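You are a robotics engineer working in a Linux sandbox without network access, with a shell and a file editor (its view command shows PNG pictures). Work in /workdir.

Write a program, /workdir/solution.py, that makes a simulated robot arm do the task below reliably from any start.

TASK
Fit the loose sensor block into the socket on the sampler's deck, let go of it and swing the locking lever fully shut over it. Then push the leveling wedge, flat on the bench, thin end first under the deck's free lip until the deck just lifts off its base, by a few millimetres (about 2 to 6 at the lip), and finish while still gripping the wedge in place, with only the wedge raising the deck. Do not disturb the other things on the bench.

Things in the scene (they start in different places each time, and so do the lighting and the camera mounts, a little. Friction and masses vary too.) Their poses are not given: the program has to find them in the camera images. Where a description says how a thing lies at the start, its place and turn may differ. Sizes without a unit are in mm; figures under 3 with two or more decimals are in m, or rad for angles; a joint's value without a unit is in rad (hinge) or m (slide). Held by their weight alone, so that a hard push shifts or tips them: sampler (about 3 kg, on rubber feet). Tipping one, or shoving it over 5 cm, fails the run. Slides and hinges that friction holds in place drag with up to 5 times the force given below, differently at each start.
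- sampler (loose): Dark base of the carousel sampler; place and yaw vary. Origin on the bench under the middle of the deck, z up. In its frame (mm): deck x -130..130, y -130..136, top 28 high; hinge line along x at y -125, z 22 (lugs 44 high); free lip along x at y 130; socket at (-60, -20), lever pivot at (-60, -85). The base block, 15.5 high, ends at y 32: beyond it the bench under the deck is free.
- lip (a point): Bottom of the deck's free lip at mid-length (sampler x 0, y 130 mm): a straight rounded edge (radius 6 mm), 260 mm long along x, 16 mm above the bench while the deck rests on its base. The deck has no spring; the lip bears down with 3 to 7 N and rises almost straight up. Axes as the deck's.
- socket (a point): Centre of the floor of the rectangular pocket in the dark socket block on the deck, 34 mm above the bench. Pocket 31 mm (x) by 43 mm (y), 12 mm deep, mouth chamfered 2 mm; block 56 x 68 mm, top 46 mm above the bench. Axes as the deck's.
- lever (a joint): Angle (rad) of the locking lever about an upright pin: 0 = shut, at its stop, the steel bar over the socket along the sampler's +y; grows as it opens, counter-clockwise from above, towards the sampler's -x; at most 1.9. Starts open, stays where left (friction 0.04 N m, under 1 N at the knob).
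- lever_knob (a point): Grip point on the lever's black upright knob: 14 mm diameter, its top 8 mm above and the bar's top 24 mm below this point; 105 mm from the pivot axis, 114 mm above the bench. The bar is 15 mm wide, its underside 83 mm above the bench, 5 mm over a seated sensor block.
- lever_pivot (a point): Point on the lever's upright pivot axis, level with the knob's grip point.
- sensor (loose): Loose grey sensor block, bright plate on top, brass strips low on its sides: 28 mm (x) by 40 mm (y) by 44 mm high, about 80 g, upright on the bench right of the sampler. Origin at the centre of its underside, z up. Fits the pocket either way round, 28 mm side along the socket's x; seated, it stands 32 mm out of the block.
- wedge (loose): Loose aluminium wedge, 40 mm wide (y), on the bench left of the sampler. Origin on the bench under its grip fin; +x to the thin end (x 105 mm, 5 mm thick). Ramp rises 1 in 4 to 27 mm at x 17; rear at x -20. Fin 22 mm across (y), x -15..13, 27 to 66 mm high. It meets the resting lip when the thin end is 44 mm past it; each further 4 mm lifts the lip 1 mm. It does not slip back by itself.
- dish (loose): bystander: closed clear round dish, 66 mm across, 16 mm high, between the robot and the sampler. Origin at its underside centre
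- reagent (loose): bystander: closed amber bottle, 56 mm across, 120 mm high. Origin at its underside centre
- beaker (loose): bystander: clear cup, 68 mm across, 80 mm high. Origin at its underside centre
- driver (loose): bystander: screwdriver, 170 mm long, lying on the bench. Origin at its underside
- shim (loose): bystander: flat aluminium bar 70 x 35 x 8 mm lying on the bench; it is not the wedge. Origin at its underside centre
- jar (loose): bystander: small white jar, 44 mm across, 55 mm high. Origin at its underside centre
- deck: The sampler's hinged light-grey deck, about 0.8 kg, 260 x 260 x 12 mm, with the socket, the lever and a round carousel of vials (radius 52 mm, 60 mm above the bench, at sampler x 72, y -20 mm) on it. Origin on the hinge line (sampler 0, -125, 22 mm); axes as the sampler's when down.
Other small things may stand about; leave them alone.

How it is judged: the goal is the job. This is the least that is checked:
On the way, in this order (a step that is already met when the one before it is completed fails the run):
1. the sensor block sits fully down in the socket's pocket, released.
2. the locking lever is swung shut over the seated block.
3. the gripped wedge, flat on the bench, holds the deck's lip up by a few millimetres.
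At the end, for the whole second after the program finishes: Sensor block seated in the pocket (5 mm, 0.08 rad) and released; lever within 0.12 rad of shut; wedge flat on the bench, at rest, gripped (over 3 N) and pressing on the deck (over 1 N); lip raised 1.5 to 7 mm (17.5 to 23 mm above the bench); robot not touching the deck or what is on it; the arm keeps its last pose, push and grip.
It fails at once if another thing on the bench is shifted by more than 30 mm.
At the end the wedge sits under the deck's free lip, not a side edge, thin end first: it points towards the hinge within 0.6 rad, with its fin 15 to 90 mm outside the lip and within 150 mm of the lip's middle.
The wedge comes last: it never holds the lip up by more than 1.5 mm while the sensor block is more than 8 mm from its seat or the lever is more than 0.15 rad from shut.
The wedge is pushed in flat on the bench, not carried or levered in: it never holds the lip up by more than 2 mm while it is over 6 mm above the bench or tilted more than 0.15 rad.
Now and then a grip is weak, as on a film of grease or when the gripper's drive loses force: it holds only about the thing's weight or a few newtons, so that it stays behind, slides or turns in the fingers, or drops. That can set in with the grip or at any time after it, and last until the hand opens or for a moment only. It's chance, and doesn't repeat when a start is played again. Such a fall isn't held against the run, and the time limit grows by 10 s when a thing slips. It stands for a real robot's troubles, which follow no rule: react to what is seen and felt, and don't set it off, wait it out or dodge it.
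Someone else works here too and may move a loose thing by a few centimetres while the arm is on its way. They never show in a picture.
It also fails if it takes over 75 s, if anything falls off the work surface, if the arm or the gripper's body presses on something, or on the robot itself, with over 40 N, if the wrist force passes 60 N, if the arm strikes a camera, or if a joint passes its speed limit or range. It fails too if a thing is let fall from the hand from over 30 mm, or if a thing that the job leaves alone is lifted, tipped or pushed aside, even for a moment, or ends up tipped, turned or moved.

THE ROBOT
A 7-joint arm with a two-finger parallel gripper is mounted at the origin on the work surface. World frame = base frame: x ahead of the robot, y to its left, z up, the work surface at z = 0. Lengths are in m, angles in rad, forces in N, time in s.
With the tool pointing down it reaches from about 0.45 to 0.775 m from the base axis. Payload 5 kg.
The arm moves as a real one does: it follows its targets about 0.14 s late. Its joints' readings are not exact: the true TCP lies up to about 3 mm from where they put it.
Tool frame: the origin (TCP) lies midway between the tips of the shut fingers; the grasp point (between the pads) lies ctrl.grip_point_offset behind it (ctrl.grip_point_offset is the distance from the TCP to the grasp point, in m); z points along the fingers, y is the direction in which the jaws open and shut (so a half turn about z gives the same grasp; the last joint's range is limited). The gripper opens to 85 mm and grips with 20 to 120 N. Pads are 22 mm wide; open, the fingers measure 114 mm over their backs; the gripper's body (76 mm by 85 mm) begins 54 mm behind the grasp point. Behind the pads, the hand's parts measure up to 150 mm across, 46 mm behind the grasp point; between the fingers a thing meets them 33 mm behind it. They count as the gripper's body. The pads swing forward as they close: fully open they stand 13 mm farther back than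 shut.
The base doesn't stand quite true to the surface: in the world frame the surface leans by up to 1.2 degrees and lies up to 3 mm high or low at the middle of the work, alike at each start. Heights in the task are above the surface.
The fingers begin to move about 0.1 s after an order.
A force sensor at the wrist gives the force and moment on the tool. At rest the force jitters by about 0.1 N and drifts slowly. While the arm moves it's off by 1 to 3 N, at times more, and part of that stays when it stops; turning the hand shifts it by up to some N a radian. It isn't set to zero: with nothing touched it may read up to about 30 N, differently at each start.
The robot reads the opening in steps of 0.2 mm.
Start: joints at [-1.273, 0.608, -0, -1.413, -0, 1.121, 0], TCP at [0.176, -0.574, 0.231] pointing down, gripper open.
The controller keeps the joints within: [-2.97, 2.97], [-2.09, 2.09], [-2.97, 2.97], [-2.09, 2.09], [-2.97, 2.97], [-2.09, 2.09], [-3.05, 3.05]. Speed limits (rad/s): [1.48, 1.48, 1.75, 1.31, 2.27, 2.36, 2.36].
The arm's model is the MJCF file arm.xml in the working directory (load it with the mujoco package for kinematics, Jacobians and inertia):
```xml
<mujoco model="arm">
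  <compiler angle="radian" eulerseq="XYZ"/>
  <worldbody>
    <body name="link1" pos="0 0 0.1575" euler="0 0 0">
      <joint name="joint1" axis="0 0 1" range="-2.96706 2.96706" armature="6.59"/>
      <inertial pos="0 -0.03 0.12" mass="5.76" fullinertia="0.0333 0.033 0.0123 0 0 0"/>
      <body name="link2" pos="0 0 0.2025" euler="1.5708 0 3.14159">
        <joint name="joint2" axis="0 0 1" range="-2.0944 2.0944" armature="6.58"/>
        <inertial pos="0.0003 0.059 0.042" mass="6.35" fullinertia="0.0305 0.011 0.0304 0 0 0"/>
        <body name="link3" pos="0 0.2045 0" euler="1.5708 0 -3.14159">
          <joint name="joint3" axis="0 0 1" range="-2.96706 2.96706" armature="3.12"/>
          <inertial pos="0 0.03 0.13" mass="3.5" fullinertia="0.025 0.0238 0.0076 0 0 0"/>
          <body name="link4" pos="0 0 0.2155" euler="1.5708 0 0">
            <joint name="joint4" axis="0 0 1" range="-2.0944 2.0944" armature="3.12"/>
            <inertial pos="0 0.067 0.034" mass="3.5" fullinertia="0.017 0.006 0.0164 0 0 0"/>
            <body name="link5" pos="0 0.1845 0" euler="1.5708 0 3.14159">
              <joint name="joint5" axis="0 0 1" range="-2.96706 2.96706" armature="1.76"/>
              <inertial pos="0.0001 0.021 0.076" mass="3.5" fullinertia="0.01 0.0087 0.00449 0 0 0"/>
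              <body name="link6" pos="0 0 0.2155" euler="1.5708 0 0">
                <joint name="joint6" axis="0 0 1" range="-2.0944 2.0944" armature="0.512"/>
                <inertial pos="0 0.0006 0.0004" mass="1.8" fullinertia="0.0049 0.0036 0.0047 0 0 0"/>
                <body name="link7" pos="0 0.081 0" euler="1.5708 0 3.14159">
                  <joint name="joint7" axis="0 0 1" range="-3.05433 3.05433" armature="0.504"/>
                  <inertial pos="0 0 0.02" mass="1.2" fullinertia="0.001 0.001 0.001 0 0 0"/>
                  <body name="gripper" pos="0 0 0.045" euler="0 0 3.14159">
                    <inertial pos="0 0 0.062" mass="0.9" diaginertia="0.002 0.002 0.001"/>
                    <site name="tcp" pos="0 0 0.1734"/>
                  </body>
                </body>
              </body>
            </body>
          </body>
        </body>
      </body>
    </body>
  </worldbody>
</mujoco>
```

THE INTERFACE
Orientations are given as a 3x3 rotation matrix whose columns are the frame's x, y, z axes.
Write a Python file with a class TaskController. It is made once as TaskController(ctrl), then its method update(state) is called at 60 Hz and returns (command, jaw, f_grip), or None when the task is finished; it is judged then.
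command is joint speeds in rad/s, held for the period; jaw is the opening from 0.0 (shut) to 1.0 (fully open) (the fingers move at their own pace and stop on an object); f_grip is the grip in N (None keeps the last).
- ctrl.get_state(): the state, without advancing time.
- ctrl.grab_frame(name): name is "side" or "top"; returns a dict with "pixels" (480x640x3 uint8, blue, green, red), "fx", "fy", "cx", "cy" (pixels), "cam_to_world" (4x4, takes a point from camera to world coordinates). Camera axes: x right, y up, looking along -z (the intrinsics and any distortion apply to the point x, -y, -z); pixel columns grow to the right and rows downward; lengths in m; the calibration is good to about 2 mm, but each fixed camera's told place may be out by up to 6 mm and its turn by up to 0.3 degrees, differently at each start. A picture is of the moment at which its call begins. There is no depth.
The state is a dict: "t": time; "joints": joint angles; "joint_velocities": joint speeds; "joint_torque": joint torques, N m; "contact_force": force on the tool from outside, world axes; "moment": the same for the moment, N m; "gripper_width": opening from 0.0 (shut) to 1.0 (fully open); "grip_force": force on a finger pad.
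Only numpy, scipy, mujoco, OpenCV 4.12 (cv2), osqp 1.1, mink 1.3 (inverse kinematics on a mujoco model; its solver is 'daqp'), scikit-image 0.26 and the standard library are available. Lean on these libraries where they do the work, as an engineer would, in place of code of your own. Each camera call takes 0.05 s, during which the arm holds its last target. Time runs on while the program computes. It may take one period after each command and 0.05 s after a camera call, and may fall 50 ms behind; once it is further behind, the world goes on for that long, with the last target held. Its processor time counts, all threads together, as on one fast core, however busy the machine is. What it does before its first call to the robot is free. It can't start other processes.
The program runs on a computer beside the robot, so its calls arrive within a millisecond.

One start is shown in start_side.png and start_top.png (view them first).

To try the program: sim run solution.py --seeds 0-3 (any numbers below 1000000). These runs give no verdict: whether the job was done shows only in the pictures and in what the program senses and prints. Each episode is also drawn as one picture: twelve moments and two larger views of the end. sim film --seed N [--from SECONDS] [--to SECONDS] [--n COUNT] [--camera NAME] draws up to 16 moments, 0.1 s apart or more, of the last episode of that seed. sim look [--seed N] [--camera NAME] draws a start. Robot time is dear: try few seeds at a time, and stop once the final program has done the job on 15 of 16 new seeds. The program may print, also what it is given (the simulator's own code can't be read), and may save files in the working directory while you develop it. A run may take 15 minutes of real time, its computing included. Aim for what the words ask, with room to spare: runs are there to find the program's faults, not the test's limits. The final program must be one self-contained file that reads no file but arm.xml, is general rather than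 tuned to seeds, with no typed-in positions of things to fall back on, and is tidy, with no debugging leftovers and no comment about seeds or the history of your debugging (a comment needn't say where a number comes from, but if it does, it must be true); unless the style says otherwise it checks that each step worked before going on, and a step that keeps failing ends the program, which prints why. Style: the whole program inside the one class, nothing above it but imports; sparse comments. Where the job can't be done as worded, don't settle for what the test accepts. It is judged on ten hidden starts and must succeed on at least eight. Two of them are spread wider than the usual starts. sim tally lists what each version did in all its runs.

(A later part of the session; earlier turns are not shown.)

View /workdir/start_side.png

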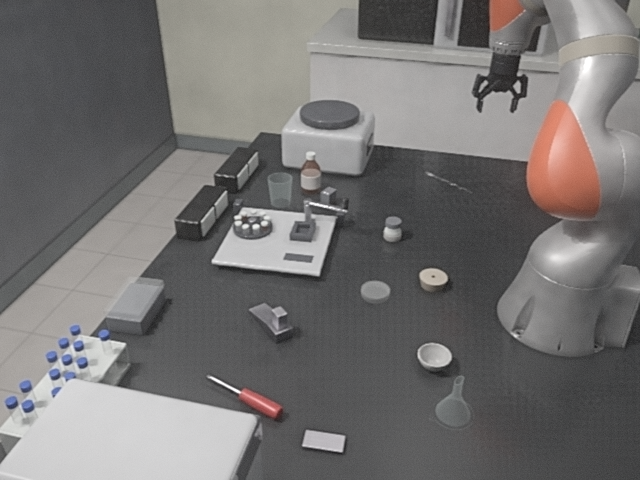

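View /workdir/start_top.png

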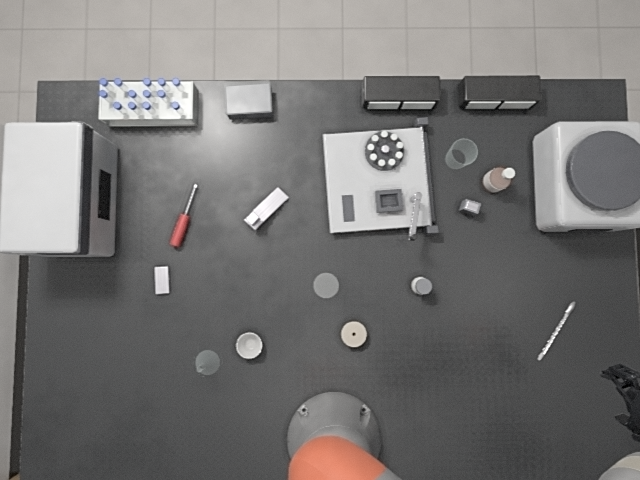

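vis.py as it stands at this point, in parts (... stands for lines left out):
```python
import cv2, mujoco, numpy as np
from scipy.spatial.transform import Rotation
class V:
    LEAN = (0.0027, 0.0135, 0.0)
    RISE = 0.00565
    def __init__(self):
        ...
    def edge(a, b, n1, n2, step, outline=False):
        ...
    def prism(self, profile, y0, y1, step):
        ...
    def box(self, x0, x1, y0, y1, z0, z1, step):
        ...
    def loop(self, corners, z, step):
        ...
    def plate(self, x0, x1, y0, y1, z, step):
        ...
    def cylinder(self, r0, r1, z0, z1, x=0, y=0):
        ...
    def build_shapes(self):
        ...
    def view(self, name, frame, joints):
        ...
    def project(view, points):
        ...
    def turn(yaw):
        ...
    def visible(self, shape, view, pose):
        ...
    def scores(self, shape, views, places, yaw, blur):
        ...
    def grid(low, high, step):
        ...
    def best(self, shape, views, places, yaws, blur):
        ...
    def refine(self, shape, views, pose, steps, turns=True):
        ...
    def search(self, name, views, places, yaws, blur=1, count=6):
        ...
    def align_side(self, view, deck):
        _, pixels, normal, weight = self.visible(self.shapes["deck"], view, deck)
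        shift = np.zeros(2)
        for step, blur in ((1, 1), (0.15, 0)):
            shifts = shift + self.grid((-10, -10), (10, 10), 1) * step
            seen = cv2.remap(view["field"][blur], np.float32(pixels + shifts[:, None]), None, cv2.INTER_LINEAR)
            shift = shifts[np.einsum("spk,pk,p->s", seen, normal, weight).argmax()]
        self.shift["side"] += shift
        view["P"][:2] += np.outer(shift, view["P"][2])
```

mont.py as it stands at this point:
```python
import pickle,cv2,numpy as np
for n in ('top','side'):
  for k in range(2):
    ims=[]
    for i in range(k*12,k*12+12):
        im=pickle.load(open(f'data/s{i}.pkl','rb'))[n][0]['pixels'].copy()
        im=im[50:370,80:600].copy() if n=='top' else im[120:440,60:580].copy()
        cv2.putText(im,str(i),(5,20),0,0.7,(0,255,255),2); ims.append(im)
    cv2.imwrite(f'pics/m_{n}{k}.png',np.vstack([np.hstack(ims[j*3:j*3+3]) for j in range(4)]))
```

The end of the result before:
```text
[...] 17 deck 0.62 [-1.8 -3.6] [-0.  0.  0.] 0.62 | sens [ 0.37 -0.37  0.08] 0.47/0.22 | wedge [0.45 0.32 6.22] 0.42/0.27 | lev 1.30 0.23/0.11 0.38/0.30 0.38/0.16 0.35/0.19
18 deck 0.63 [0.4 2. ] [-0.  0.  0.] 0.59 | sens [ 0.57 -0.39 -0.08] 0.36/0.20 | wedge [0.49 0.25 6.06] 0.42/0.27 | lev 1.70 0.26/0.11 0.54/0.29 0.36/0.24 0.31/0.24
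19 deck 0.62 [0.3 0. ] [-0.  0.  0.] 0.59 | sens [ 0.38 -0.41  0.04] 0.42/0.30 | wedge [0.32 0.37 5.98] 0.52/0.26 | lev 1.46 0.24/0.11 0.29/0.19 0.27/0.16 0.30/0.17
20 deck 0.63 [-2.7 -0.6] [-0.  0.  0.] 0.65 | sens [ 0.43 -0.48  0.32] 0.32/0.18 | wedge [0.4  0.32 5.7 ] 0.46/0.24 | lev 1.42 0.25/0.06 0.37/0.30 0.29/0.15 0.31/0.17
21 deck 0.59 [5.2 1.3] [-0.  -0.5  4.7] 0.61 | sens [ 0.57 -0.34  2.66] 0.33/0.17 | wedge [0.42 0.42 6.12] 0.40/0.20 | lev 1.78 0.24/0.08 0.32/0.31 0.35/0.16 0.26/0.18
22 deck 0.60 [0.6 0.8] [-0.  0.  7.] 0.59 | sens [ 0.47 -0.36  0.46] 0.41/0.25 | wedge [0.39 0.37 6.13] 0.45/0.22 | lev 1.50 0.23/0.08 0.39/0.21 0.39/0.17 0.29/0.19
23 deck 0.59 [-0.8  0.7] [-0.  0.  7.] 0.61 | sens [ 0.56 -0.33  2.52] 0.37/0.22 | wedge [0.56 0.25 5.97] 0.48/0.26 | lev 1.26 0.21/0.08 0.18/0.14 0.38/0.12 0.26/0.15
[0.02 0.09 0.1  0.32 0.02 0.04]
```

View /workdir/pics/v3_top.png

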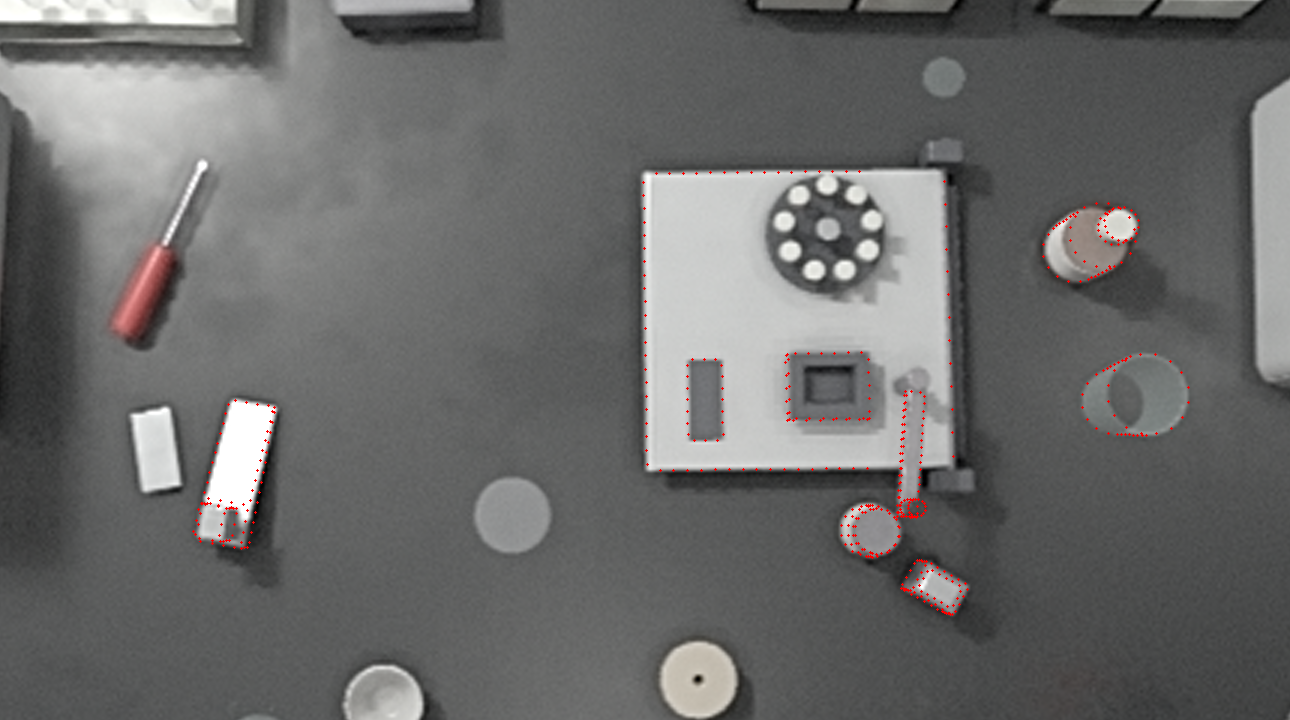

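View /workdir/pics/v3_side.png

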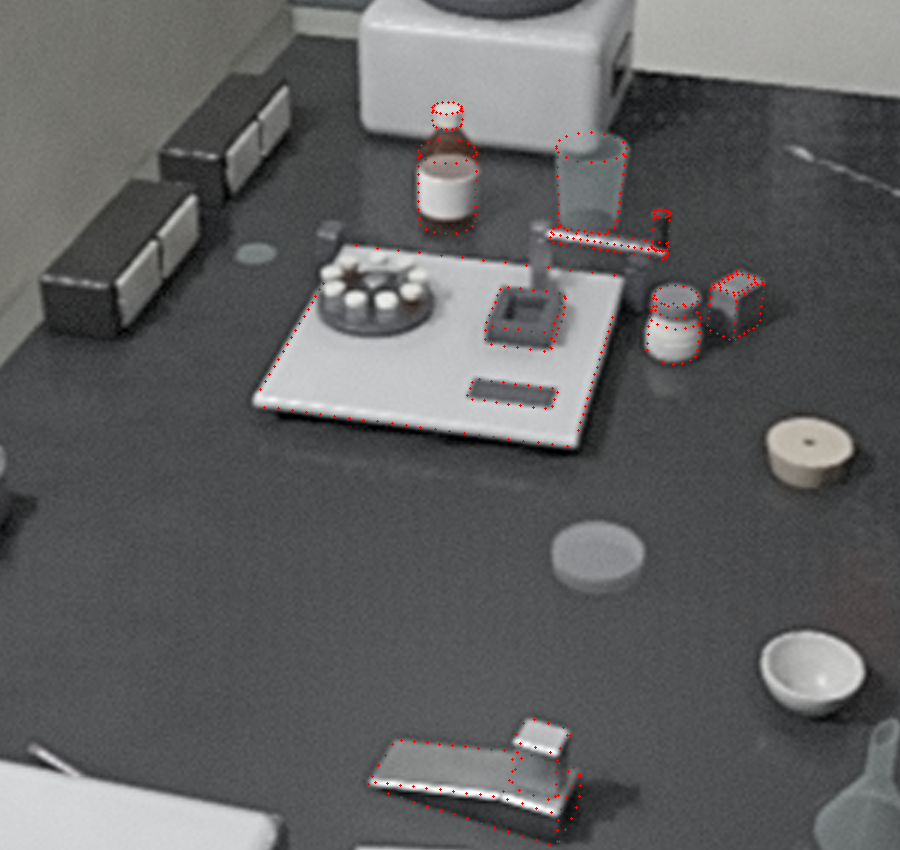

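```bash
cd /workdir; cat > solution.py <<'E'
from collections import deque

import cv2
import mink
import mujoco
import numpy as np
from scipy.spatial.transform import Rotation


class TaskController:
    """Seats the sensor block, shuts the lever and wedges up the deck.

    Everything is planned in the bench frame. Things have poses (x, y, yaw); the hand has
    (x, y, z, yaw, pitch), with its jaws across the yaw direction. Motions are generators
    that yield one joint speed command per period.
    """

    DT = 1 / 60
    SPEED_LIMITS = (1.48, 1.48, 1.75, 1.31, 2.27, 2.36, 2.36)
    STROKE = 0.085
    # The bench's lean and height in the base frame, measured by touching it.
    BENCH_LEAN = (0.0027, 0.0135, 0.0)
    BENCH_RISE = 0.00565
    TRAVEL_Z = 0.16
    DECK_Z, SEAT_Z, RIM_Z = 0.028, 0.034, 0.046
    SOCKET, PIVOT, LIP_Y = (-0.06, -0.02), (-0.06, -0.085), 0.13
    LIFT = 0.004

    class Setback(Exception):
        """A step did not work and may be tried again."""

    def __init__(self, ctrl):
        cv2.setNumThreads(1)
        self.ctrl = ctrl
        self.model = mujoco.MjModel.from_xml_path("arm.xml")
        self.data = mujoco.MjData(self.model)
        self.arm = mink.Configuration(self.model)
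        self.tool_task = mink.FrameTask("tcp", "site", 1.0, 0.3, lm_damping=1e-3)
        self.elbow_task = mink.PostureTask(self.model, cost=np.array([0, 0, 0.02, 0, 0, 0, 0]))
        self.elbow_task.set_target(np.zeros(7))
        speeds = {f"joint{i + 1}": 0.8 * v for i, v in enumerate(self.SPEED_LIMITS)}
        self.limits = [mink.ConfigurationLimit(self.model, min_distance_from_limits=0.015),
                       mink.VelocityLimit(self.model, speeds)]
        self.bench = np.eye(4)
        self.bench[:3, :3] = Rotation.from_rotvec(self.BENCH_LEAN).as_matrix()
        self.bench[2, 3] = self.BENCH_RISE
        self.shapes = self.build_shapes()
        self.side_shift = np.zeros(2)
        self.offset = np.zeros(2)
        self.forces = deque(maxlen=8)
        self.opening, self.grip, self.held = self.STROKE, 40.0, None
        self.lip_reference = None

        self.read(ctrl.get_state())
        self.arm.update(self.joints)
        heading = self.bench[:3, :3].T @ self.data.site_xmat[0].reshape(3, 3)[:, 0]
        self.target = np.r_[self.tcp, np.arctan2(heading[1], heading[0]), 0.0]
        self.plan = self.job()

    def update(self, state):
        self.read(state)
        try:
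            command = next(self.plan)
        except StopIteration:
            return None
        except self.Setback as why:
            self.say(f"giving up: {why}")
            return None
        return command, self.opening / self.STROKE, self.grip

    def read(self, state):
        self.time, self.joints = state["t"], np.array(state["joints"])
        self.width, self.pad_force = state["gripper_width"] * self.STROKE, state["grip_force"]
        self.forces.append(np.array(state["contact_force"]) @ self.bench[:3, :3])
        self.data.qpos[:] = self.joints
        mujoco.mj_kinematics(self.model, self.data)
        self.tcp = (self.data.site_xpos[0] - self.bench[:3, 3]) @ self.bench[:3, :3]

    def say(self, text):
        print(f"{self.time:5.1f} s  {text}")

    # ---- The job

    def job(self):
        self.survey()
        yield from self.persist("seating the sensor", self.seat_sensor, 5)
        yield from self.persist("shutting the lever", self.shut_lever, 3)
        yield from self.persist("wedging the deck", self.wedge_deck, 5)
        self.say("done")

    def persist(self, name, step, tries):
        for attempt in range(tries):
            try:
                yield from step(attempt > 0)
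                return
            except self.Setback as why:
                self.say(f"{name}: {why}")
        raise self.Setback(f"{name} failed {tries} times")

    def seat_sensor(self, again):
        regrip = self.held is not None
        if not regrip:
            if again:
                yield from self.stand_back(self.sensor)
                views = self.look()
                self.track_deck(views)
                if self.is_seated(views):
                    return
                self.find_sensor(views)
            yield from self.pick_sensor()
        yield from self.rest_on_deck(regrip)
        centre = yield from self.gauge_socket()
        yield from self.insert_sensor(centre)
        yield from self.release(self.width + 0.014)
        yield from self.move(self.at_height(0.135))
        if not self.is_seated(self.look()):
            raise self.Setback("the block is not seen in the pocket")
        self.say("sensor seated")

    def pick_sensor(self):
        across, self.grip_z, opening = self.choose_grasp()
        quarter = np.pi / 2 if across == 0 else 0.0
        size = (0.028, 0.040)[across]
        self.opening = opening
        place = self.sensor[:2] + self.offset
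        socket = self.on_deck(*self.SOCKET)
        yaw, end_yaw = self.wrist_yaws(place, self.sensor[2] + quarter, socket, self.deck[2] + quarter, np.pi)
        self.across, self.sensor_yaw = across, end_yaw - self.deck[2]
        top = self.sensor_floor + 0.044
        yield from self.travel((*place, top + 0.03, yaw, 0))
        self.check_unmoved(self.sensor_shape, self.sensor, self.sensor_views)
        yield from self.straddle(top, self.sensor_floor + self.grip_z)
        yield from self.grasp(size, 50.0)
        self.grip_z = self.tcp[2] - self.sensor_floor

    def rest_on_deck(self, regrip):
        """Touch the block down in front of the socket; grip afresh if it has slipped."""
        yaw = self.deck[2] + self.sensor_yaw
        spot = (self.SOCKET[0], self.SOCKET[1] + 0.069)
        if regrip:
            yield from self.move(self.at_height(self.grip_z + 0.075))
        else:
            yield from self.travel((*self.on_deck(*spot), self.grip_z + 0.13, yaw, 0))
            self.track_deck(self.look(("side",)))
            yaw = self.deck[2] + self.sensor_yaw
        level = self.grip_z + self.DECK_Z
        yield from self.move((*self.on_deck(*spot), self.target[2], yaw, 0),
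                             (*self.on_deck(*spot), level + 0.024, yaw, 0))
        touch = yield from self.creep((0, 0, -1), 0.030, 0.022, 2.0)
        if touch is None:
            yield from self.release(self.width + 0.02)
            raise self.Setback("the block did not meet the deck")
        self.say(f"deck met {1000 * (touch[2] - level):+.1f} mm from where expected")
        if regrip or touch[2] - level > 0.002:
            yield from self.regrip(level)
        else:
            self.grip_z = touch[2] - self.DECK_Z

    def gauge_socket(self):
        """Feel two faces of the socket block; returns where the hand centres the sensor in it."""
        axes = self.turn(self.deck[2])
        yaw = self.target[3]
        low, high = self.grip_z + self.DECK_Z + 0.006, self.grip_z + self.RIM_Z + 0.006
        yield from self.move(self.at_height(low))
        front = yield from self.creep(-axes[:, 1], 0.034, 0.014, 1.5)
        if front is None:
            raise self.Setback("the socket's front was not felt")
        back = self.target[:2] + 0.004 * axes[:2, 1]
        aside = back - 0.058 * axes[:2, 0]
        beside = aside - 0.034 * axes[:2, 1]
        yield from self.move((*back, low, yaw, 0), (*aside, low, yaw, 0), (*beside, low, yaw, 0), overlap=0.2)
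        flank = yield from self.creep(axes[:, 0], 0.034, 0.014, 1.5)
        if flank is None:
            yield from self.move((*beside, low, yaw, 0))
            raise self.Setback("the socket's flank was not felt")
        centre = axes[:2, :2] @ (flank @ axes[:, 0] + 0.042, front @ axes[:, 1] - 0.054)
        error = (centre - self.on_deck(*self.SOCKET)) @ axes[:2, :2]
        self.say(f"socket felt {np.round(1000 * error, 1)} mm from where seen")
        self.offset += error[self.across] * axes[:2, self.across]
        clear = self.target[:2] - 0.002 * axes[:2, 0]
        yield from self.move((*clear, high, yaw, 0), (*centre, high, yaw, 0), overlap=0.2)
        return centre

    def insert_sensor(self, centre):
        seat = self.grip_z + self.SEAT_Z
        zero = yield from self.settle()
        pressed = 0
        for _ in range(round(4 / self.DT)):
            force = self.forces[-1] - zero
            sideways = force[:2] - np.clip(force[:2], -0.7, 0.7)
            self.target[:2] += np.clip(0.0015 * sideways, -0.008, 0.008) * self.DT
            height = self.tcp[2] - seat
            self.press(force[2], 6.0, 0.02 if height > 0.004 else 0.008)
            yield from self.tick()
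            pressed = pressed + 1 if force[2] > 3 else 0
            if height < -0.003 or (pressed > 5 and height < 0.002) or pressed > 45:
                break
        self.say(f"block stopped {1000 * height:+.1f} mm from its seat, "
                 f"{np.round(1000 * (self.tcp[:2] - centre), 1)} mm aside")
        if height > 0.003:
            raise self.Setback("the block did not go down into the pocket")

    def shut_lever(self, again):
        """Straddle the knob with open jaws and sweep the lever round to its stop."""
        gap, z = 0.05, 0.0805

        def hand(angle):
            arm = self.turn(self.deck[2] + angle)[:2, :2] @ (gap / 2 - 0.0075, 0.1)
            return np.r_[self.on_deck(*self.PIVOT) + arm, z, yaw + angle, 0]

        if again:
            yield from self.stand_back(self.deck)
        views = self.look()
        self.track_deck(views)
        if again:
            self.lever = self.find_lever(views)
        self.opening = gap
        knob = self.on_deck(*self.PIVOT) + self.turn(self.deck[2] + self.lever)[:2, 1] * 0.1
        heading = self.deck[2] + np.pi / 2
        yaw = self.wrist_yaws(knob, heading + self.lever, self.on_deck(*self.SOCKET), heading)[1]
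        yield from self.move(self.at_height(max(0.135, self.target[2])), (*knob, 0.135, yaw + self.lever, 0))
        yield from self.straddle(0.122, 0.098)
        yield from self.straddle(0.090, z + self.setback(gap))
        zero = yield from self.settle()
        start, near = self.lever + (gap / 2 - 0.0075) / 0.1, min(self.lever, 0.12)
        shift = self.target - hand(start)
        steps = round((0.6 + 1.3 * (start - near)) / self.DT)
        for u in np.arange(1, steps + 1) / steps:
            self.target = hand(start + (near - start) * self.ease(u)) + shift * (1 - self.ease(min(1, 3 * u)))
            yield from self.tick()
            if np.linalg.norm(self.forces[-1] - zero) > 15:
                self.target[:3] = self.tcp
                break
        push = self.turn(self.deck[2])[:, 0]
        stop = yield from self.creep(push, 0.028, 0.012, 5.0)
        yield from self.move(self.target - np.r_[0.006 * push, 0, 0], self.at_height(self.TRAVEL_Z) - np.r_[0.006 * push, 0, 0])
        views = self.look()
        self.lever = self.find_lever(views)
        if stop is not None:
            self.say(f"lever stop felt {1000 * (stop - hand(0)[:3]) @ push:+.1f} mm from where expected")
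        if stop is None or self.lever > 0.08:
            raise self.Setback(f"the lever is at {self.lever:.2f} rad")
        self.say(f"lever shut ({self.lever:.2f} rad)")

    def wedge_deck(self, again):
        if self.held is not None:
            yield from self.set_down()
        if again:
            yield from self.stand_back(self.wedge)
        views = self.look()
        if self.lip_reference is None:
            self.track_deck(views)
        self.find_wedge(views)
        x, y = (self.wedge[:2] - self.deck[:2]) @ self.turn(self.deck[2])[:2, :2]
        askew = self.wrap(self.wedge[2] - self.deck[2] + np.pi / 2)
        in_lane = abs(x) < 0.11 and y < self.LIP_Y + 0.125 and abs(askew) < 0.25
        lane = x if in_lane else self.choose_lane(views[0])
        grip_z, self.opening = 0.034, 0.054
        place = self.wedge[:2] + self.offset - 0.001 * self.turn(self.wedge[2])[:2, 0]
        heading = self.deck[2] - np.pi / 2
        yaw, end_yaw = self.wrist_yaws(place, self.wedge[2], self.on_deck(lane, 0.2), heading)
        yield from self.travel((*place, 0.095, yaw, 0))
        self.check_unmoved(self.shapes["wedge"], self.wedge, views)
        yield from self.straddle(0.066, grip_z)
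        yield from self.grasp(0.022, 80.0)
        if in_lane:
            push = self.turn(self.wedge[2])[:, 0]
        else:
            self.lip_reference = None
            yield from self.carry_wedge(lane, end_yaw - self.deck[2])
            push = -self.turn(self.deck[2])[:, 1]
        yield from self.push_wedge(push)

    def carry_wedge(self, lane, yaw):
        level = self.tcp[2]

        def over_lane(z):
            return (*self.on_deck(lane, self.LIP_Y + 0.13), z, self.deck[2] + yaw, 0)

        self.wedge = np.r_[over_lane(0)[:2], self.deck[2] - np.pi / 2]
        yield from self.move(self.at_height(level + 0.042), over_lane(level + 0.042))
        self.track_deck(self.look(("side",)))
        yield from self.move(over_lane(level + 0.042), over_lane(level + 0.028))
        touch = yield from self.creep((0, 0, -1), 0.034, 0.02, 2.5)
        if touch is None:
            raise self.Setback("the wedge did not meet the bench")
        self.say(f"bench met {1000 * (touch[2] - level):+.1f} mm from where expected")
        if touch[2] - level > 0.002:
            yield from self.regrip(level)
            yield from self.release(0.054)
            raise self.Setback("the wedge had slipped in the fingers")

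    def push_wedge(self, push):
        zero = yield from self.settle()
        if self.lip_reference is None:
            self.lip_reference = self.look(("side",))[0]
        inward = -self.turn(self.deck[2])[:, 1]
        past_lip = (self.tcp[:2] - self.on_deck(0, self.LIP_Y)) @ inward[:2] + 0.106
        lift = self.lip_lift()
        stroke = 0.052 - past_lip if lift < 0.0007 and past_lip < 0.048 else 0.0
        for _ in range(7):
            yield from self.slide(push, stroke, zero)
            past_lip += stroke
            lift = self.lip_lift()
            self.say(f"thin end {1000 * past_lip:.0f} mm past the lip, lift {1000 * lift:.1f} mm")
            if abs(lift - self.LIFT) < 0.0007:
                break
            if past_lip > 0.078:
                raise self.Setback("the deck does not rise with the push")
            stroke = 4 * (self.LIFT - lift) if lift > 0.0007 else 0.012
        else:
            raise self.Setback("the lift does not settle")
        yield from self.slide(push, 0.0, zero)
        if self.pad_force < 10:
            raise self.Setback("the grip on the wedge is weak")

    def slide(self, direction, distance, zero):
        """Slide the held wedge along the bench, pressing it lightly down."""
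        start = self.target[:2].copy()
        steps = round((0.3 + abs(distance) / 0.035) / self.DT)
        for i in range(1, steps + 18):
            self.target[:2] = start + direction[:2] * distance * self.ease(min(1, i / steps))
            force = self.forces[-1] - zero
            self.press(force[2], 3.0, 0.004)
            yield from self.tick()
            if np.linalg.norm(force[:2]) > 22:
                self.target[:2] = self.tcp[:2]
                raise self.Setback("the wedge is blocked")

    # ---- Planning

    def on_deck(self, x, y):
        """Where the hand must go for a point of the sampler's frame."""
        return self.deck[:2] + self.turn(self.deck[2])[:2, :2] @ (x, y) + self.offset

    def wrist_yaws(self, place, yaw, end_place, end_yaw, symmetry=2 * np.pi):
        """Hand yaws for a grip and its goal: least turning within the last joint's range."""
        change = self.wrap(end_yaw - yaw, symmetry)
        options = []
        for first in self.target[3] + self.wrap(yaw - self.target[3], np.pi) + np.pi * np.arange(-1, 2):
            for last in first + change + symmetry * np.arange(-1, 2):
                wrist = max(abs(np.arctan2(p[1], p[0]) - a) for p, a in ((place, first), (end_place, last)))
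                cost = abs(first - self.target[3]) + 2 * abs(last - first) + 100 * max(0, wrist - 2.8)
                options.append((cost, first, last))
        return min(options)[1:]

    def choose_grasp(self):
        """Axis of the block to close on, fingertip height and opening that best clear its neighbours."""
        parts = [(*self.PIVOT, 0.011, 0.095), (0.072, -0.02, 0.052, 0.06),
                 (-0.141, -0.125, 0.017, 0.044), (0.141, -0.125, 0.017, 0.044)]
        parts += [(self.SOCKET[0], self.SOCKET[1] + y, 0.03, self.RIM_Z) for y in (-0.008, 0.008)]
        for reach, height in ((0.035, 0.09), (0.06, 0.09), (0.085, 0.09), (0.105, 0.122)):
            parts.append((*(self.PIVOT + reach * self.turn(self.lever)[:2, 1]), 0.008, height))
        posts = np.array([(*(self.on_deck(x, y) - self.offset), r, h) for x, y, r, h in parts] + self.bystanders)
        options = []
        for across, size in enumerate((0.028, 0.040)):
            jaw = np.abs((posts[:, :2] - self.sensor[:2]) @ self.turn(self.sensor[2] + across * np.pi / 2)[:2, :2])
            for tips in (0.018, 0.028):
                for margin in (0.014, 0.010):
                    half = size / 2 + margin
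                    # The hand as boxes: half sizes along and across the jaws, height over the tips.
                    boxes = ((half + 0.015, 0.012, 0), (half + 0.024, 0.014, 0.025), (half + 0.033, 0.02, 0.04),
                             (0.07, 0.02, 0.068), (0.043, 0.038, 0.07))
                    room = min(np.maximum(np.linalg.norm(np.maximum(jaw - (a, b), 0), axis=1) - posts[:, 2],
                                          3 * (self.sensor_floor + tips + z - posts[:, 3])).min()
                               for a, b, z in boxes)
                    merit = min(room, 0.014) - 0.003 * across - 0.2 * tips + 0.6 * margin
                    options.append((merit, room, across, tips, 2 * half))
        _, room, *grasp = max(options)
        self.say(f"grasp {grasp} with {1000 * room:.0f} mm to spare")
        return grasp

    def choose_lane(self, top):
        """Place along the lip with free bench before it, in easy reach."""
        clutter = np.linalg.norm(top["field"][0], axis=2) > 0.3
        outline = self.shapes["wedge"][:, :3] @ self.turn(self.wedge[2]).T + (*self.wedge[:2], 0)
        hull = cv2.convexHull(self.project(top, outline).round().astype(np.int32))
        own = cv2.dilate(cv2.fillConvexPoly(np.zeros(clutter.shape, np.uint8), hull, 1), np.ones((9, 9)))
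        clutter &= (own == 0) & (top["clear"] > 0)
        options = []
        for lane in np.arange(-0.08, 0.081, 0.01):
            local = self.grid((lane - 0.05, self.LIP_Y + 0.02), (lane + 0.05, self.LIP_Y + 0.17), 0.003)
            points = np.c_[local, np.full(len(local), 0.005)] @ self.turn(self.deck[2]).T + (*self.deck[:2], 0)
            u, v = np.clip(self.project(top, points).round().astype(int), 0, (639, 479)).T
            weight = np.interp(abs(local[:, 0] - lane), (0.025, 0.05), (1, 0))
            reach = np.linalg.norm(self.on_deck(lane, self.LIP_Y + 0.13))
            options.append((clutter[v, u] @ weight + 100 * abs(lane) + 3000 * max(0, reach - 0.755), lane))
        self.say(f"lane {np.round(min(options), 2)}")
        return min(options)[1]

    # ---- Motion

    def tick(self):
        x, y, z, yaw, pitch = self.target
        pose = np.eye(4)
        pose[:3, :3] = Rotation.from_euler("ZYX", (yaw, pitch, np.pi)).as_matrix()
        pose[:3, 3] = x, y, z
        self.tool_task.set_target(mink.SE3.from_matrix(self.bench @ pose))
        speeds = mink.solve_ik(self.arm, [self.tool_task, self.elbow_task], self.DT, "daqp", 1e-6, limits=self.limits)
        self.arm.integrate_inplace(speeds, self.DT)
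        yield speeds
        if self.held is not None and self.width < self.held - 0.006:
            self.held = None
            self.opening = self.width
            self.target[:3] = self.tcp
            raise self.Setback("the grip was lost")

    def wait(self, seconds):
        for _ in range(round(seconds / self.DT)):
            yield from self.tick()

    def settle(self):
        """Let the arm come to rest; returns the force reading there."""
        for i in range(45):
            yield from self.tick()
            if i >= 7 and np.linalg.norm(self.tcp - self.target[:3]) < 0.0008:
                break
        return np.mean(list(self.forces)[-4:], axis=0)

    def at_height(self, z):
        return np.r_[self.target[:2], z, self.target[3:]]

    def move(self, *poses, overlap=0.3):
        """Blended minimum-jerk legs through the poses, along arcs about the base."""
        path = np.array([self.target, *poses], float)
        path[:, :2] = np.c_[np.hypot(path[:, 0], path[:, 1]), np.arctan2(path[:, 1], path[:, 0])]
        legs = np.diff(path, axis=0)
        length = np.linalg.norm(legs[:, :3] * (1, 0.6, 1), axis=1)
        spans = np.max([np.abs(legs[:, 0]) / 0.17, np.abs(legs[:, 1]) / 0.6, np.abs(legs[:, 3] - legs[:, 1]) / 0.95,
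                        np.abs(legs[:, 4]) / 0.6, 2.2 * np.sqrt(length), 0 * length + self.DT], axis=0)
        starts = np.r_[0, np.cumsum(spans[:-1] - overlap * np.minimum(spans[:-1], spans[1:]))]
        clock, stalled = 0.0, 0
        while clock < starts[-1] + spans[-1]:
            behind = np.linalg.norm(self.tool_task.compute_error(self.arm)[:3]) > 0.002 if clock else False
            stalled = stalled + 1 if behind else 0
            if stalled > 60:
                self.target[:3] = self.tcp
                raise self.Setback("a pose is out of reach")
            clock += self.DT * (0.3 if behind else 1)
            r, azimuth, *rest = path[0] + self.ease(np.clip((clock - starts) / spans, 0, 1)) @ legs
            self.target = np.array([r * np.cos(azimuth), r * np.sin(azimuth), *rest])
            yield from self.tick()

    def travel(self, pose):
        z = max(self.TRAVEL_Z, self.target[2])
        yield from self.move(self.at_height(z), (*pose[:2], self.TRAVEL_Z, *pose[3:]), pose)

    def stand_back(self, thing):
        """Take the empty hand out of the top camera's view of a thing and of the sampler."""
        azimuths = [np.arctan2(p[1], p[0]) for p in (thing, self.deck)]
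        azimuth = min(azimuths) - 0.5 if azimuths[0] <= azimuths[1] else azimuths[0] - 0.65
        yaw = azimuth + np.clip(self.target[3] - np.arctan2(self.target[1], self.target[0]), -2.5, 2.5)
        yield from self.move(self.at_height(max(self.TRAVEL_Z, self.target[2])),
                             (0.5 * np.cos(azimuth), 0.5 * np.sin(azimuth), 0.22, yaw, 0))

    def creep(self, direction, distance, speed, threshold):
        """Advance until something resists; returns the hand's place at the touch, or None."""
        direction = np.array(direction, float)
        zero = yield from self.settle()
        start = self.target[:3].copy()
        for i in range(1, round(distance / speed / self.DT) + 12):
            self.target[:3] = start + direction * min(distance, speed * self.DT * i)
            yield from self.tick()
            if (zero - self.forces[-1]) @ direction > threshold:
                touch = self.tcp.copy()
                self.target[:3] += direction * ((touch - self.target[:3]) @ direction - 0.003)
                yield from self.wait(0.05)
                self.target[:3] += direction * 0.0024
                return touch
        return None

    def press(self, force, wanted, speed):
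        """One period of regulating the downward force."""
        if force > wanted + 2:
            self.target[2] = max(self.target[2], self.tcp[2] - 0.0002)
        self.target[2] -= np.clip((wanted - force) / wanted, -1, 1) * (speed if force < 1 else 0.0015) * self.DT

    def straddle(self, top, tips):
        """Lower the open fingers round a thing, slowly where they might land on its top."""
        back = self.setback(self.opening)
        yield from self.move(self.at_height(min(self.target[2], top - back + 0.004)))
        touch = yield from self.creep((0, 0, -1), self.target[2] - (top - back - 0.004), 0.022, 4.0)
        if touch is not None:
            raise self.Setback("the fingers landed on something")
        yield from self.move(self.at_height(tips - back))

    def grasp(self, size, force):
        """Close the jaws, keeping the fingertips at their height."""
        rise = self.setback(self.opening) - self.setback(size)
        self.opening, self.grip = 0.0, force
        yield from self.move(self.at_height(self.target[2] + rise))
        widths = deque(maxlen=6)
        for _ in range(70):
            yield from self.tick()
            widths.append(self.width)
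            if len(widths) == 6 and np.ptp(widths) < 0.0003 and self.width < size + 0.012:
                break
        self.say(f"gripped {1000 * self.width:.1f} mm with {self.pad_force:.0f} N")
        if abs(self.width - size) > 0.003:
            yield from self.release(size + 0.03)
            raise self.Setback("the jaws did not close on the thing as expected")
        self.held = size

    def release(self, opening):
        self.held, self.opening = None, min(opening, self.STROKE)
        for _ in range(50):
            yield from self.tick()
            if self.width > self.opening - 0.002:
                break

    def regrip(self, z):
        """Let the held thing settle where it touches and take it again at the given height."""
        size = self.held
        yield from self.release(size + 0.012)
        if self.target[2] > z:
            yield from self.creep((0, 0, -1), self.target[2] - z, 0.025, 4.0)
        yield from self.grasp(size, self.grip)

    def set_down(self):
        yield from self.creep((0, 0, -1), max(0.001, self.target[2] - 0.03), 0.02, 2.5)
        yield from self.release(self.width + 0.025)

    @staticmethod
    def setback(opening):
        """How far the fingertips stand behind the TCP at an opening."""
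        return float(np.interp(opening, (0, 0.028, 0.04, 0.055, 0.07, 0.085), (0, 0.0006, 0.002, 0.0045, 0.008, 0.013)))

    @staticmethod
    def ease(u):
        return u ** 3 * (10 - 15 * u + 6 * u * u)

    @staticmethod
    def wrap(angle, period=2 * np.pi):
        return (angle + period / 2) % period - period / 2

    @staticmethod
    def turn(yaw):
        c, s = np.cos(yaw), np.sin(yaw)
        return np.array([[c, -s, 0], [s, c, 0], [0, 0, 1]])

    # ---- Finding things

    def survey(self):
        views = top, side = self.look()
        shape = self.shapes["deck"]
        self.deck, score = self.search(shape, [top], self.grid((0.42, -0.35), (0.84, 0.3), 0.008),
                                       np.arange(-0.9, 0.91, 0.06), blur=2, count=2)
        if score < 0.35:
            raise self.Setback("the sampler is not in view")
        self.align_side(side)
        self.deck_from_side = self.refine(shape, [side], self.deck, (0.001, 0.0005))[0]
        self.lever = self.find_lever(views)
        self.say(f"deck {self.deck.round(3)}, lever {self.lever:.2f}, side shift {self.side_shift.round(1)}")
        self.find_sensor(views)

    def align_side(self, side):
        """Shift the side camera's picture so that it agrees with the top camera on the deck."""
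        _, pixels, normal, weight = self.visible(self.shapes["deck"], side, self.deck)
        for step, blur in ((1, 1), (0.15, 0)):
            shifts = self.side_shift + self.grid((-12, -12), (12, 12), 1) * step
            seen = cv2.remap(side["field"][blur], np.float32(pixels + shifts[:, None]), None, cv2.INTER_LINEAR)
            self.side_shift = shifts[np.einsum("spk,pk,p->s", seen, normal, weight).argmax()]
        side["P"][:2] += np.outer(self.side_shift, side["P"][2])

    def track_deck(self, views):
        """Follow the sampler in the side view, in case it has been moved."""
        last = self.deck_from_side
        pose, score = self.search(self.shapes["deck"], views[-1:], self.grid(last[:2] - 0.06, last[:2] + 0.06, 0.005),
                                  last[2] + np.arange(-8, 9) * 0.04, count=1)
        if score < 0.3:
            raise self.Setback("the sampler is not in view")
        if np.linalg.norm((pose - last) * (1, 1, 0.13)) > 0.003:
            self.say(f"the sampler has moved by {(pose - last).round(3)}")
            self.deck, self.deck_from_side = self.deck + pose - last, pose

    def find_lever(self, views):
        pivot = (self.on_deck(*self.PIVOT) - self.offset)[None]
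        angles = np.arange(-0.1, 2.0, 0.02)
        scores = [self.scores(self.shapes["lever"], views, pivot, self.deck[2] + a, 0)[0] for a in angles]
        self.say(f"lever score {max(scores):.2f}")
        return angles[np.argmax(scores)]

    def split_by_deck(self, places):
        inside = np.abs((places - self.deck[:2]) @ self.turn(self.deck[2])[:2, :2]).max(1) < 0.135
        return places[~inside], places[inside]

    def find_sensor(self, views):
        places = self.grid((0.15, -0.65), (0.82, self.deck[1] + 0.15), 0.004)
        reach = np.linalg.norm(places, axis=1)
        on_bench, on_deck = self.split_by_deck(places[(reach > 0.38) & (reach < 0.82)])
        found = []
        for floor, places in ((0.0, on_bench), (self.DECK_Z, on_deck)):
            shape = self.shapes["sensor"] + floor * np.eye(13)[2]
            found.append((*self.search(shape, views, places, np.arange(12) * np.pi / 12), floor, shape))
        self.sensor, score, self.sensor_floor, self.sensor_shape = max(found, key=lambda f: f[1])
        self.sensor_views = views
        self.say(f"sensor {self.sensor.round(3)} on {self.sensor_floor}, scores {[round(f[1], 2) for f in found]}")
        if score < 0.22:
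            raise self.Setback("the sensor block is not in view")
        self.bystanders = []
        places = on_bench[np.linalg.norm(on_bench - self.sensor[:2], axis=1) > 0.035]
        for name, sizes in (("jar", [(0.022, 0.055)]), ("reagent", [(0.028, 0.09), (0.015, 0.12)]),
                            ("beaker", [(0.034, 0.08)])):
            pose, score = self.search(self.shapes[name], views, places, [0.0], count=4)
            if score > 0.15:
                self.bystanders += [(*pose[:2], *size) for size in sizes]
                places = places[np.linalg.norm(places - pose[:2], axis=1) > 0.045]

    def find_wedge(self, views):
        places = self.grid((0.2, self.deck[1] + 0.05), (0.82, 0.62), 0.006)
        reach = np.linalg.norm(places, axis=1)
        places = self.split_by_deck(places[(reach > 0.38) & (reach < 0.82)])[0]
        shape = self.shapes["wedge"]
        pose, score = self.search(shape, views, places, np.arange(48) * np.pi / 24, count=4)
        reverse = np.r_[pose[:2] + 0.085 * self.turn(pose[2])[:2, 0], pose[2] + np.pi]
        other = self.refine(shape, views, reverse, (0.003, 0.003, 0.0015, 0.0005))
        self.wedge, score = max((pose, score), other, key=lambda f: f[1])
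        self.say(f"wedge {self.wedge.round(3)}, score {score:.2f}")
        if score < 0.25:
            raise self.Setback("the wedge is not in view")

    def is_seated(self, views):
        pose = np.r_[self.on_deck(*self.SOCKET) - self.offset, self.deck[2]]
        found, score = self.refine(self.shapes["seated"], views, pose, (0.001,))
        self.say(f"seated score {score:.2f} {((found - pose) * 1000).round(1)}")
        return score > 0.15

    def check_unmoved(self, shape, pose, earlier):
        """Compare what the arm leaves visible of a thing with the pictures it was found in."""
        views = self.look()
        masked = [{**old, "clear": old["clear"] & new["clear"]} for old, new in zip(earlier, views)]
        now = [{**new, "clear": old["clear"]} for old, new in zip(masked, views)]
        before, after = (self.scores(shape, v, pose[None, :2], pose[2], 0)[0] for v in (masked, now))
        self.say(f"unmoved? {before:.2f} -> {after:.2f}")
        if after < 0.6 * before:
            raise self.Setback("it has been moved")

    def lip_lift(self):
        """Rise of the lip since the reference picture, from its edge in the side view."""
        views = self.lip_reference, self.look(("side",))[0]
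        step = 0.0001
        x, z = np.meshgrid(np.arange(-0.12, 0.121, 0.004), np.arange(0.006, 0.040, step), indexing="ij")
        points = np.stack([x, 0 * x + self.LIP_Y + 0.005, z], -1) @ self.turn(self.deck[2]).T + (*self.deck[:2], 0)
        pixels = np.float32(self.project(views[0], points))
        usable = np.all([cv2.remap(v["clear"], pixels, None, cv2.INTER_NEAREST) for v in views], axis=(0, 2))
        if usable.sum() < 4:
            raise self.Setback("the lip is hidden")
        before, after = (np.gradient(cv2.remap(v["grey"], pixels[usable], None, cv2.INTER_CUBIC).mean(0)).clip(0)
                         for v in views)
        return (np.correlate(after, before, "full").argmax() - len(before) + 1) * step

    # ---- Matching edge models to pictures

    def look(self, cameras=("top", "side")):
        frames = [self.ctrl.grab_frame(name) for name in cameras]
        self.read(self.ctrl.get_state())
        return [self.view(name, frame) for name, frame in zip(cameras, frames)]

    def view(self, name, frame):
        """Projection, arm mask and doubled-angle edge field (at three blurs) of a picture."""
        grey = cv2.cvtColor(frame["pixels"], cv2.COLOR_BGR2GRAY).astype(np.float32)
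        smooth = cv2.GaussianBlur(grey, (0, 0), 0.7)
        gx, gy = (cv2.Scharr(smooth, cv2.CV_32F, *axis, scale=1 / 32) for axis in ((1, 0), (0, 1)))
        norm = (np.hypot(gx, gy) + 0.04 * smooth + 2) ** -2
        field = cv2.merge([(gx * gx - gy * gy) * norm, 2 * gx * gy * norm])
        du, dv = self.side_shift if name == "side" else (0, 0)
        lens = np.array([[frame["fx"], 0, frame["cx"] + du], [0, frame["fy"], frame["cy"] + dv], [0, 0, 1]])
        to_camera = np.linalg.inv(frame["cam_to_world"]) @ self.bench
        view = {"grey": grey, "P": lens @ np.diag([1, -1, -1]) @ to_camera[:3], "eye": np.linalg.inv(to_camera)[:3, 3],
                "field": [field] + [cv2.GaussianBlur(field, (0, 0), sigma) for sigma in (1.2, 2.5)],
                "clear": np.ones(grey.shape, np.uint8)}
        for centre, radius in self.arm_spheres():
            point = (centre - self.bench[:3, 3]) @ self.bench[:3, :3]
            depth = view["P"][2] @ np.r_[point, 1]
            if depth > 0.1:
                u, v = self.project(view, point)
                cv2.circle(view["clear"], (round(u), round(v)), round(frame["fx"] * radius / depth) + 1, 0, -1)
        return view

    def arm_spheres(self):
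        shoulder, elbow, wrist = self.data.xanchor[[1, 3, 5]]
        tcp, axes = self.data.site_xpos[0], self.data.site_xmat[0].reshape(3, 3)
        chains = [(shoulder, elbow, 0.11), (elbow, wrist, 0.095), (wrist, tcp - 0.21 * axes[:, 2], 0.065),
                  (tcp - 0.19 * axes[:, 2], tcp - 0.1 * axes[:, 2], 0.048)]
        for side in (-axes[:, 1], axes[:, 1]):
            tip = tcp + side * (self.width / 2 + 0.006) - 0.012 * axes[:, 2]
            knuckle = tcp + side * (self.width / 2 + 0.024) - 0.055 * axes[:, 2]
            chains += [(tip, knuckle, 0.018), (knuckle, tcp + 0.052 * side - 0.1 * axes[:, 2], 0.024)]
        return [(point, radius) for a, b, radius in chains for point in np.linspace(a, b, 8)]

    @staticmethod
    def project(view, points):
        h = points @ view["P"][:, :3].T + view["P"][:, 3]
        return h[..., :2] / h[..., 2:]

    @staticmethod
    def grid(low, high, step):
        axes = [np.arange(a, b + step / 2, step) for a, b in zip(low, high)]
        return np.stack(np.meshgrid(*axes), -1).reshape(-1, 2)

    def visible(self, shape, view, pose, masked=True):
        """Edge samples seen at a pose: offsets, pixels, doubled normal direction and length."""
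        rot = self.turn(pose[2]).T
        offsets = shape[:, :3] @ rot
        points = offsets + (pose[0], pose[1], 0)
        ray = (view["eye"] - points) @ rot.T
        a, b = (np.einsum("ij,ij->i", shape[:, i:i + 3], ray) > 0 for i in (6, 9))
        keep = np.where(shape[:, 12] > 0, a ^ b, a | b)
        pixels = self.project(view, points)
        if masked:
            u, v = np.clip(pixels.round().astype(int), 0, (639, 479)).T
            keep &= view["clear"][v, u] > 0
        along = (self.project(view, points + shape[:, 3:6] @ rot) - pixels)[keep]
        angle = 2 * np.arctan2(along[:, 0], -along[:, 1])
        return offsets[keep], pixels[keep], np.c_[np.cos(angle), np.sin(angle)], np.linalg.norm(along, axis=1)

    def scores(self, shape, views, places, yaw, blur, masked=True):
        """Mean edge agreement of a shape at each of the places, at one yaw."""
        total, length = np.zeros(len(places)), 10.0
        for view in views:
            offsets, _, normal, weight = self.visible(shape, view, (*places.mean(0), yaw), masked)
            if len(weight) == 0:
                continue
            p = view["P"]
            a, b = np.float32(places @ p[:, :2].T + p[:, 3]), np.float32(offsets @ p[:, :3].T)
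            u, v, w = (a[:, i, None] + b[:, i] for i in range(3))
            seen = cv2.remap(view["field"][blur], u / w, v / w, cv2.INTER_LINEAR)
            total += seen.reshape(len(places), -1) @ np.float32(normal * weight[:, None]).ravel()
            length += weight.sum()
        return total / length

    def best(self, shape, views, places, yaws, blur, masked=True):
        table = np.array([self.scores(shape, views, places, yaw, blur, masked) for yaw in yaws])
        return np.c_[places, np.asarray(yaws)[table.argmax(0)]], table.max(0)

    def refine(self, shape, views, pose, steps, turns=True):
        size = np.linalg.norm(shape[:, :2] - shape[:, :2].mean(0), axis=1).max()
        for step in steps:
            yaws = pose[2] + np.arange(-2, 3) * step / size if turns else pose[2:]
            places = self.grid(pose[:2] - 3 * step, pose[:2] + 3 * step, step)
            poses, score = self.best(shape, views, places, yaws, int(step > 0.002))
            pose = poses[score.argmax()]
        return pose, score.max()

    def search(self, shape, views, places, yaws, blur=1, count=6):
        """Best pose of a shape: coarse over the places in the first view, then refined in all."""
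        poses, score = self.best(shape[::2], views[:1], places, yaws, blur, masked=False)
        found = []
        for _ in range(count):
            pose = poses[score.argmax()]
            score[np.linalg.norm(places - pose[:2], axis=1) < 0.015] = -1
            found.append(self.refine(shape, views, pose, (0.003, 0.0015), len(yaws) > 1))
        return self.refine(shape, views, max(found, key=lambda f: f[1])[0], (0.001, 0.0005), len(yaws) > 1)

    # ---- Edge models, given in mm. Rows: point, tangent, both face normals, outline-only flag.

    def build_shapes(self):
        up = (0, 0, 1)
        deck = [self.edge((-130, 135, 19), (130, 135, 19), up, up, 12),
                self.edge((-130, -128, 28), (130, -128, 28), up, up, 20),
                self.edge((-130, -60, 28), (-130, 130, 28), up, up, 12),
                self.edge((130, -60, 28), (130, 130, 28), up, up, 12),
                self.plate(-104.5, -34.5, 69.5, 99.5, 28, 10),
                self.box(-88, -32, -54, 14, 28, 46, 12)]
        shapes = {
            "deck": deck,
            "sensor": [self.box(-14, 14, -20, 20, 0, 44, 7), self.plate(-10, 10, -16, 16, 44, 7)],
            "seated": [self.box(-14, 14, -20, 20, 46, 78, 5), self.plate(-10, 10, -16, 16, 78, 5)],
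            "wedge": [self.prism([(-20, 0), (105, 0), (105, 5), (17, 27), (-20, 27)], -20, 20, 9),
                      self.box(-15, 13, -11, 11, 27, 66, 9)],
            "lever": [self.box(-7.5, 7.5, 10, 112, 83, 90, 6), self.cylinder(7, 7, 90, 122, 105)],
            "beaker": [self.cylinder(29, 34, 0, 80)],
            "jar": [self.cylinder(22, 22, 0, 35), self.cylinder(19, 19, 44, 55)],
            "reagent": [self.cylinder(28, 28, 0, 75), self.cylinder(14, 14, 104, 120)],
        }
        return {name: np.vstack(parts) for name, parts in shapes.items()}

    @staticmethod
    def edge(a, b, normal, other_normal, step, outline=False):
        a, b = np.array(a, float), np.array(b, float)
        count = max(1, round(np.linalg.norm(b - a) / step))
        points = a + np.outer((np.arange(count) + 0.5) / count, b - a)
        rest = np.r_[(b - a) / count / 1000, normal, other_normal, outline]
        return np.c_[points / 1000, np.tile(rest, (count, 1))]

    def prism(self, profile, y0, y1, step):
        """An anticlockwise (x, z) profile extruded along y."""
        corners = np.array(profile, float)
        sides = np.roll(corners, -1, 0) - corners
        normals = np.c_[sides[:, 1], np.zeros(len(sides)), -sides[:, 0]]
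        rows = []
        for i, ((x, z), (dx, dz)) in enumerate(zip(corners, sides)):
            rows.append(self.edge((x, y0, z), (x, y1, z), normals[i], normals[i - 1], step))
            for y, sign in ((y0, -1), (y1, 1)):
                rows.append(self.edge((x, y, z), (x + dx, y, z + dz), normals[i], (0, sign, 0), step))
        return np.vstack(rows)

    def box(self, x0, x1, y0, y1, z0, z1, step):
        return self.prism([(x0, z0), (x1, z0), (x1, z1), (x0, z1)], y0, y1, step)

    def loop(self, corners, z, step):
        up = (0, 0, 1)
        return np.vstack([self.edge((*a, z), (*b, z), up, up, step)
                          for a, b in zip(corners, np.roll(corners, -1, 0))])

    def plate(self, x0, x1, y0, y1, z, step):
        return self.loop([(x0, y0), (x1, y0), (x1, y1), (x0, y1)], z, step)

    def cylinder(self, foot_radius, head_radius, z0, z1, y=0):
        angles = np.arange(16) * np.pi / 8
        ring = np.c_[np.cos(angles), np.sin(angles)]
        faces = np.c_[ring + np.roll(ring, 1, 0), np.zeros(16)]
        foot, head = ring * foot_radius + (0, y), ring * head_radius + (0, y)
        rows = [self.loop(head, z1, 20)]
        for i in range(16):
            rows.append(self.edge((*foot[i - 1], z0), (*foot[i], z0), faces[i], faces[i], 20))
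            rows.append(self.edge((*foot[i - 1], z0), (*head[i - 1], z1), faces[i], faces[i - 1], 10, True))
        return np.vstack(rows)
E
cat > devtail.py <<'E'

import pickle as _p, time as _t
_Base=TaskController
class TaskController(_Base):
    def __init__(s,c):
        s._log=[];s._fr=[];s._said=[];s._name='/workdir/logs/%d.pkl'%(_t.time()*1000);super().__init__(c);print(s._name)
    def view(s,name,frame):
        s._fr.append((s.time,name,frame,s.joints.copy(),s.width,s.side_shift.copy(),getattr(s,'deck',None)));return super().view(name,frame)
    def update(s,st):
        r=super().update(st)
        s._log.append(np.r_[st['t'],s.target,s.tcp,st['contact_force'],st['moment'],s.width,s.pad_force])
        if r is None or len(s._log)%300==0:
            _p.dump(np.array(s._log),open(s._name,'wb'))
            while s._fr:
                f=s._fr.pop(0); _p.dump(f,open(s._name+'.fr','ab'))
        return r
E
mkdir -p logs; cat > dev.sh <<'E'
cat solution.py devtail.py > dev.py; sim run dev.py --seeds $1
E
cat > off.py <<'E'
import pickle,sys,numpy as np,time
from solution import TaskController
class C:
    def __init__(s,i): s.d=pickle.load(open(f'data/s{i}.pkl','rb'))
    def get_state(s): return s.d['state']
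    def grab_frame(s,n): return s.d[n][0]
if __name__=='__main__':
  for i in range(24):
    print('--',i);t=TaskController(C(i));t0=time.process_time();t.survey();t.choose_grasp();t1=time.process_time();v=t.look();t.find_wedge(v);t.choose_lane(v[0]);t.is_seated(v);t.is_seated(v[1:]);print(np.round(t.bystanders,2)[:,:2].tolist(),t1-t0)
E
OMP_NUM_THREADS=1 python off.py | cut -c9- | paste - - - - - - - - - - | sed 's/\t/ | /g'
```

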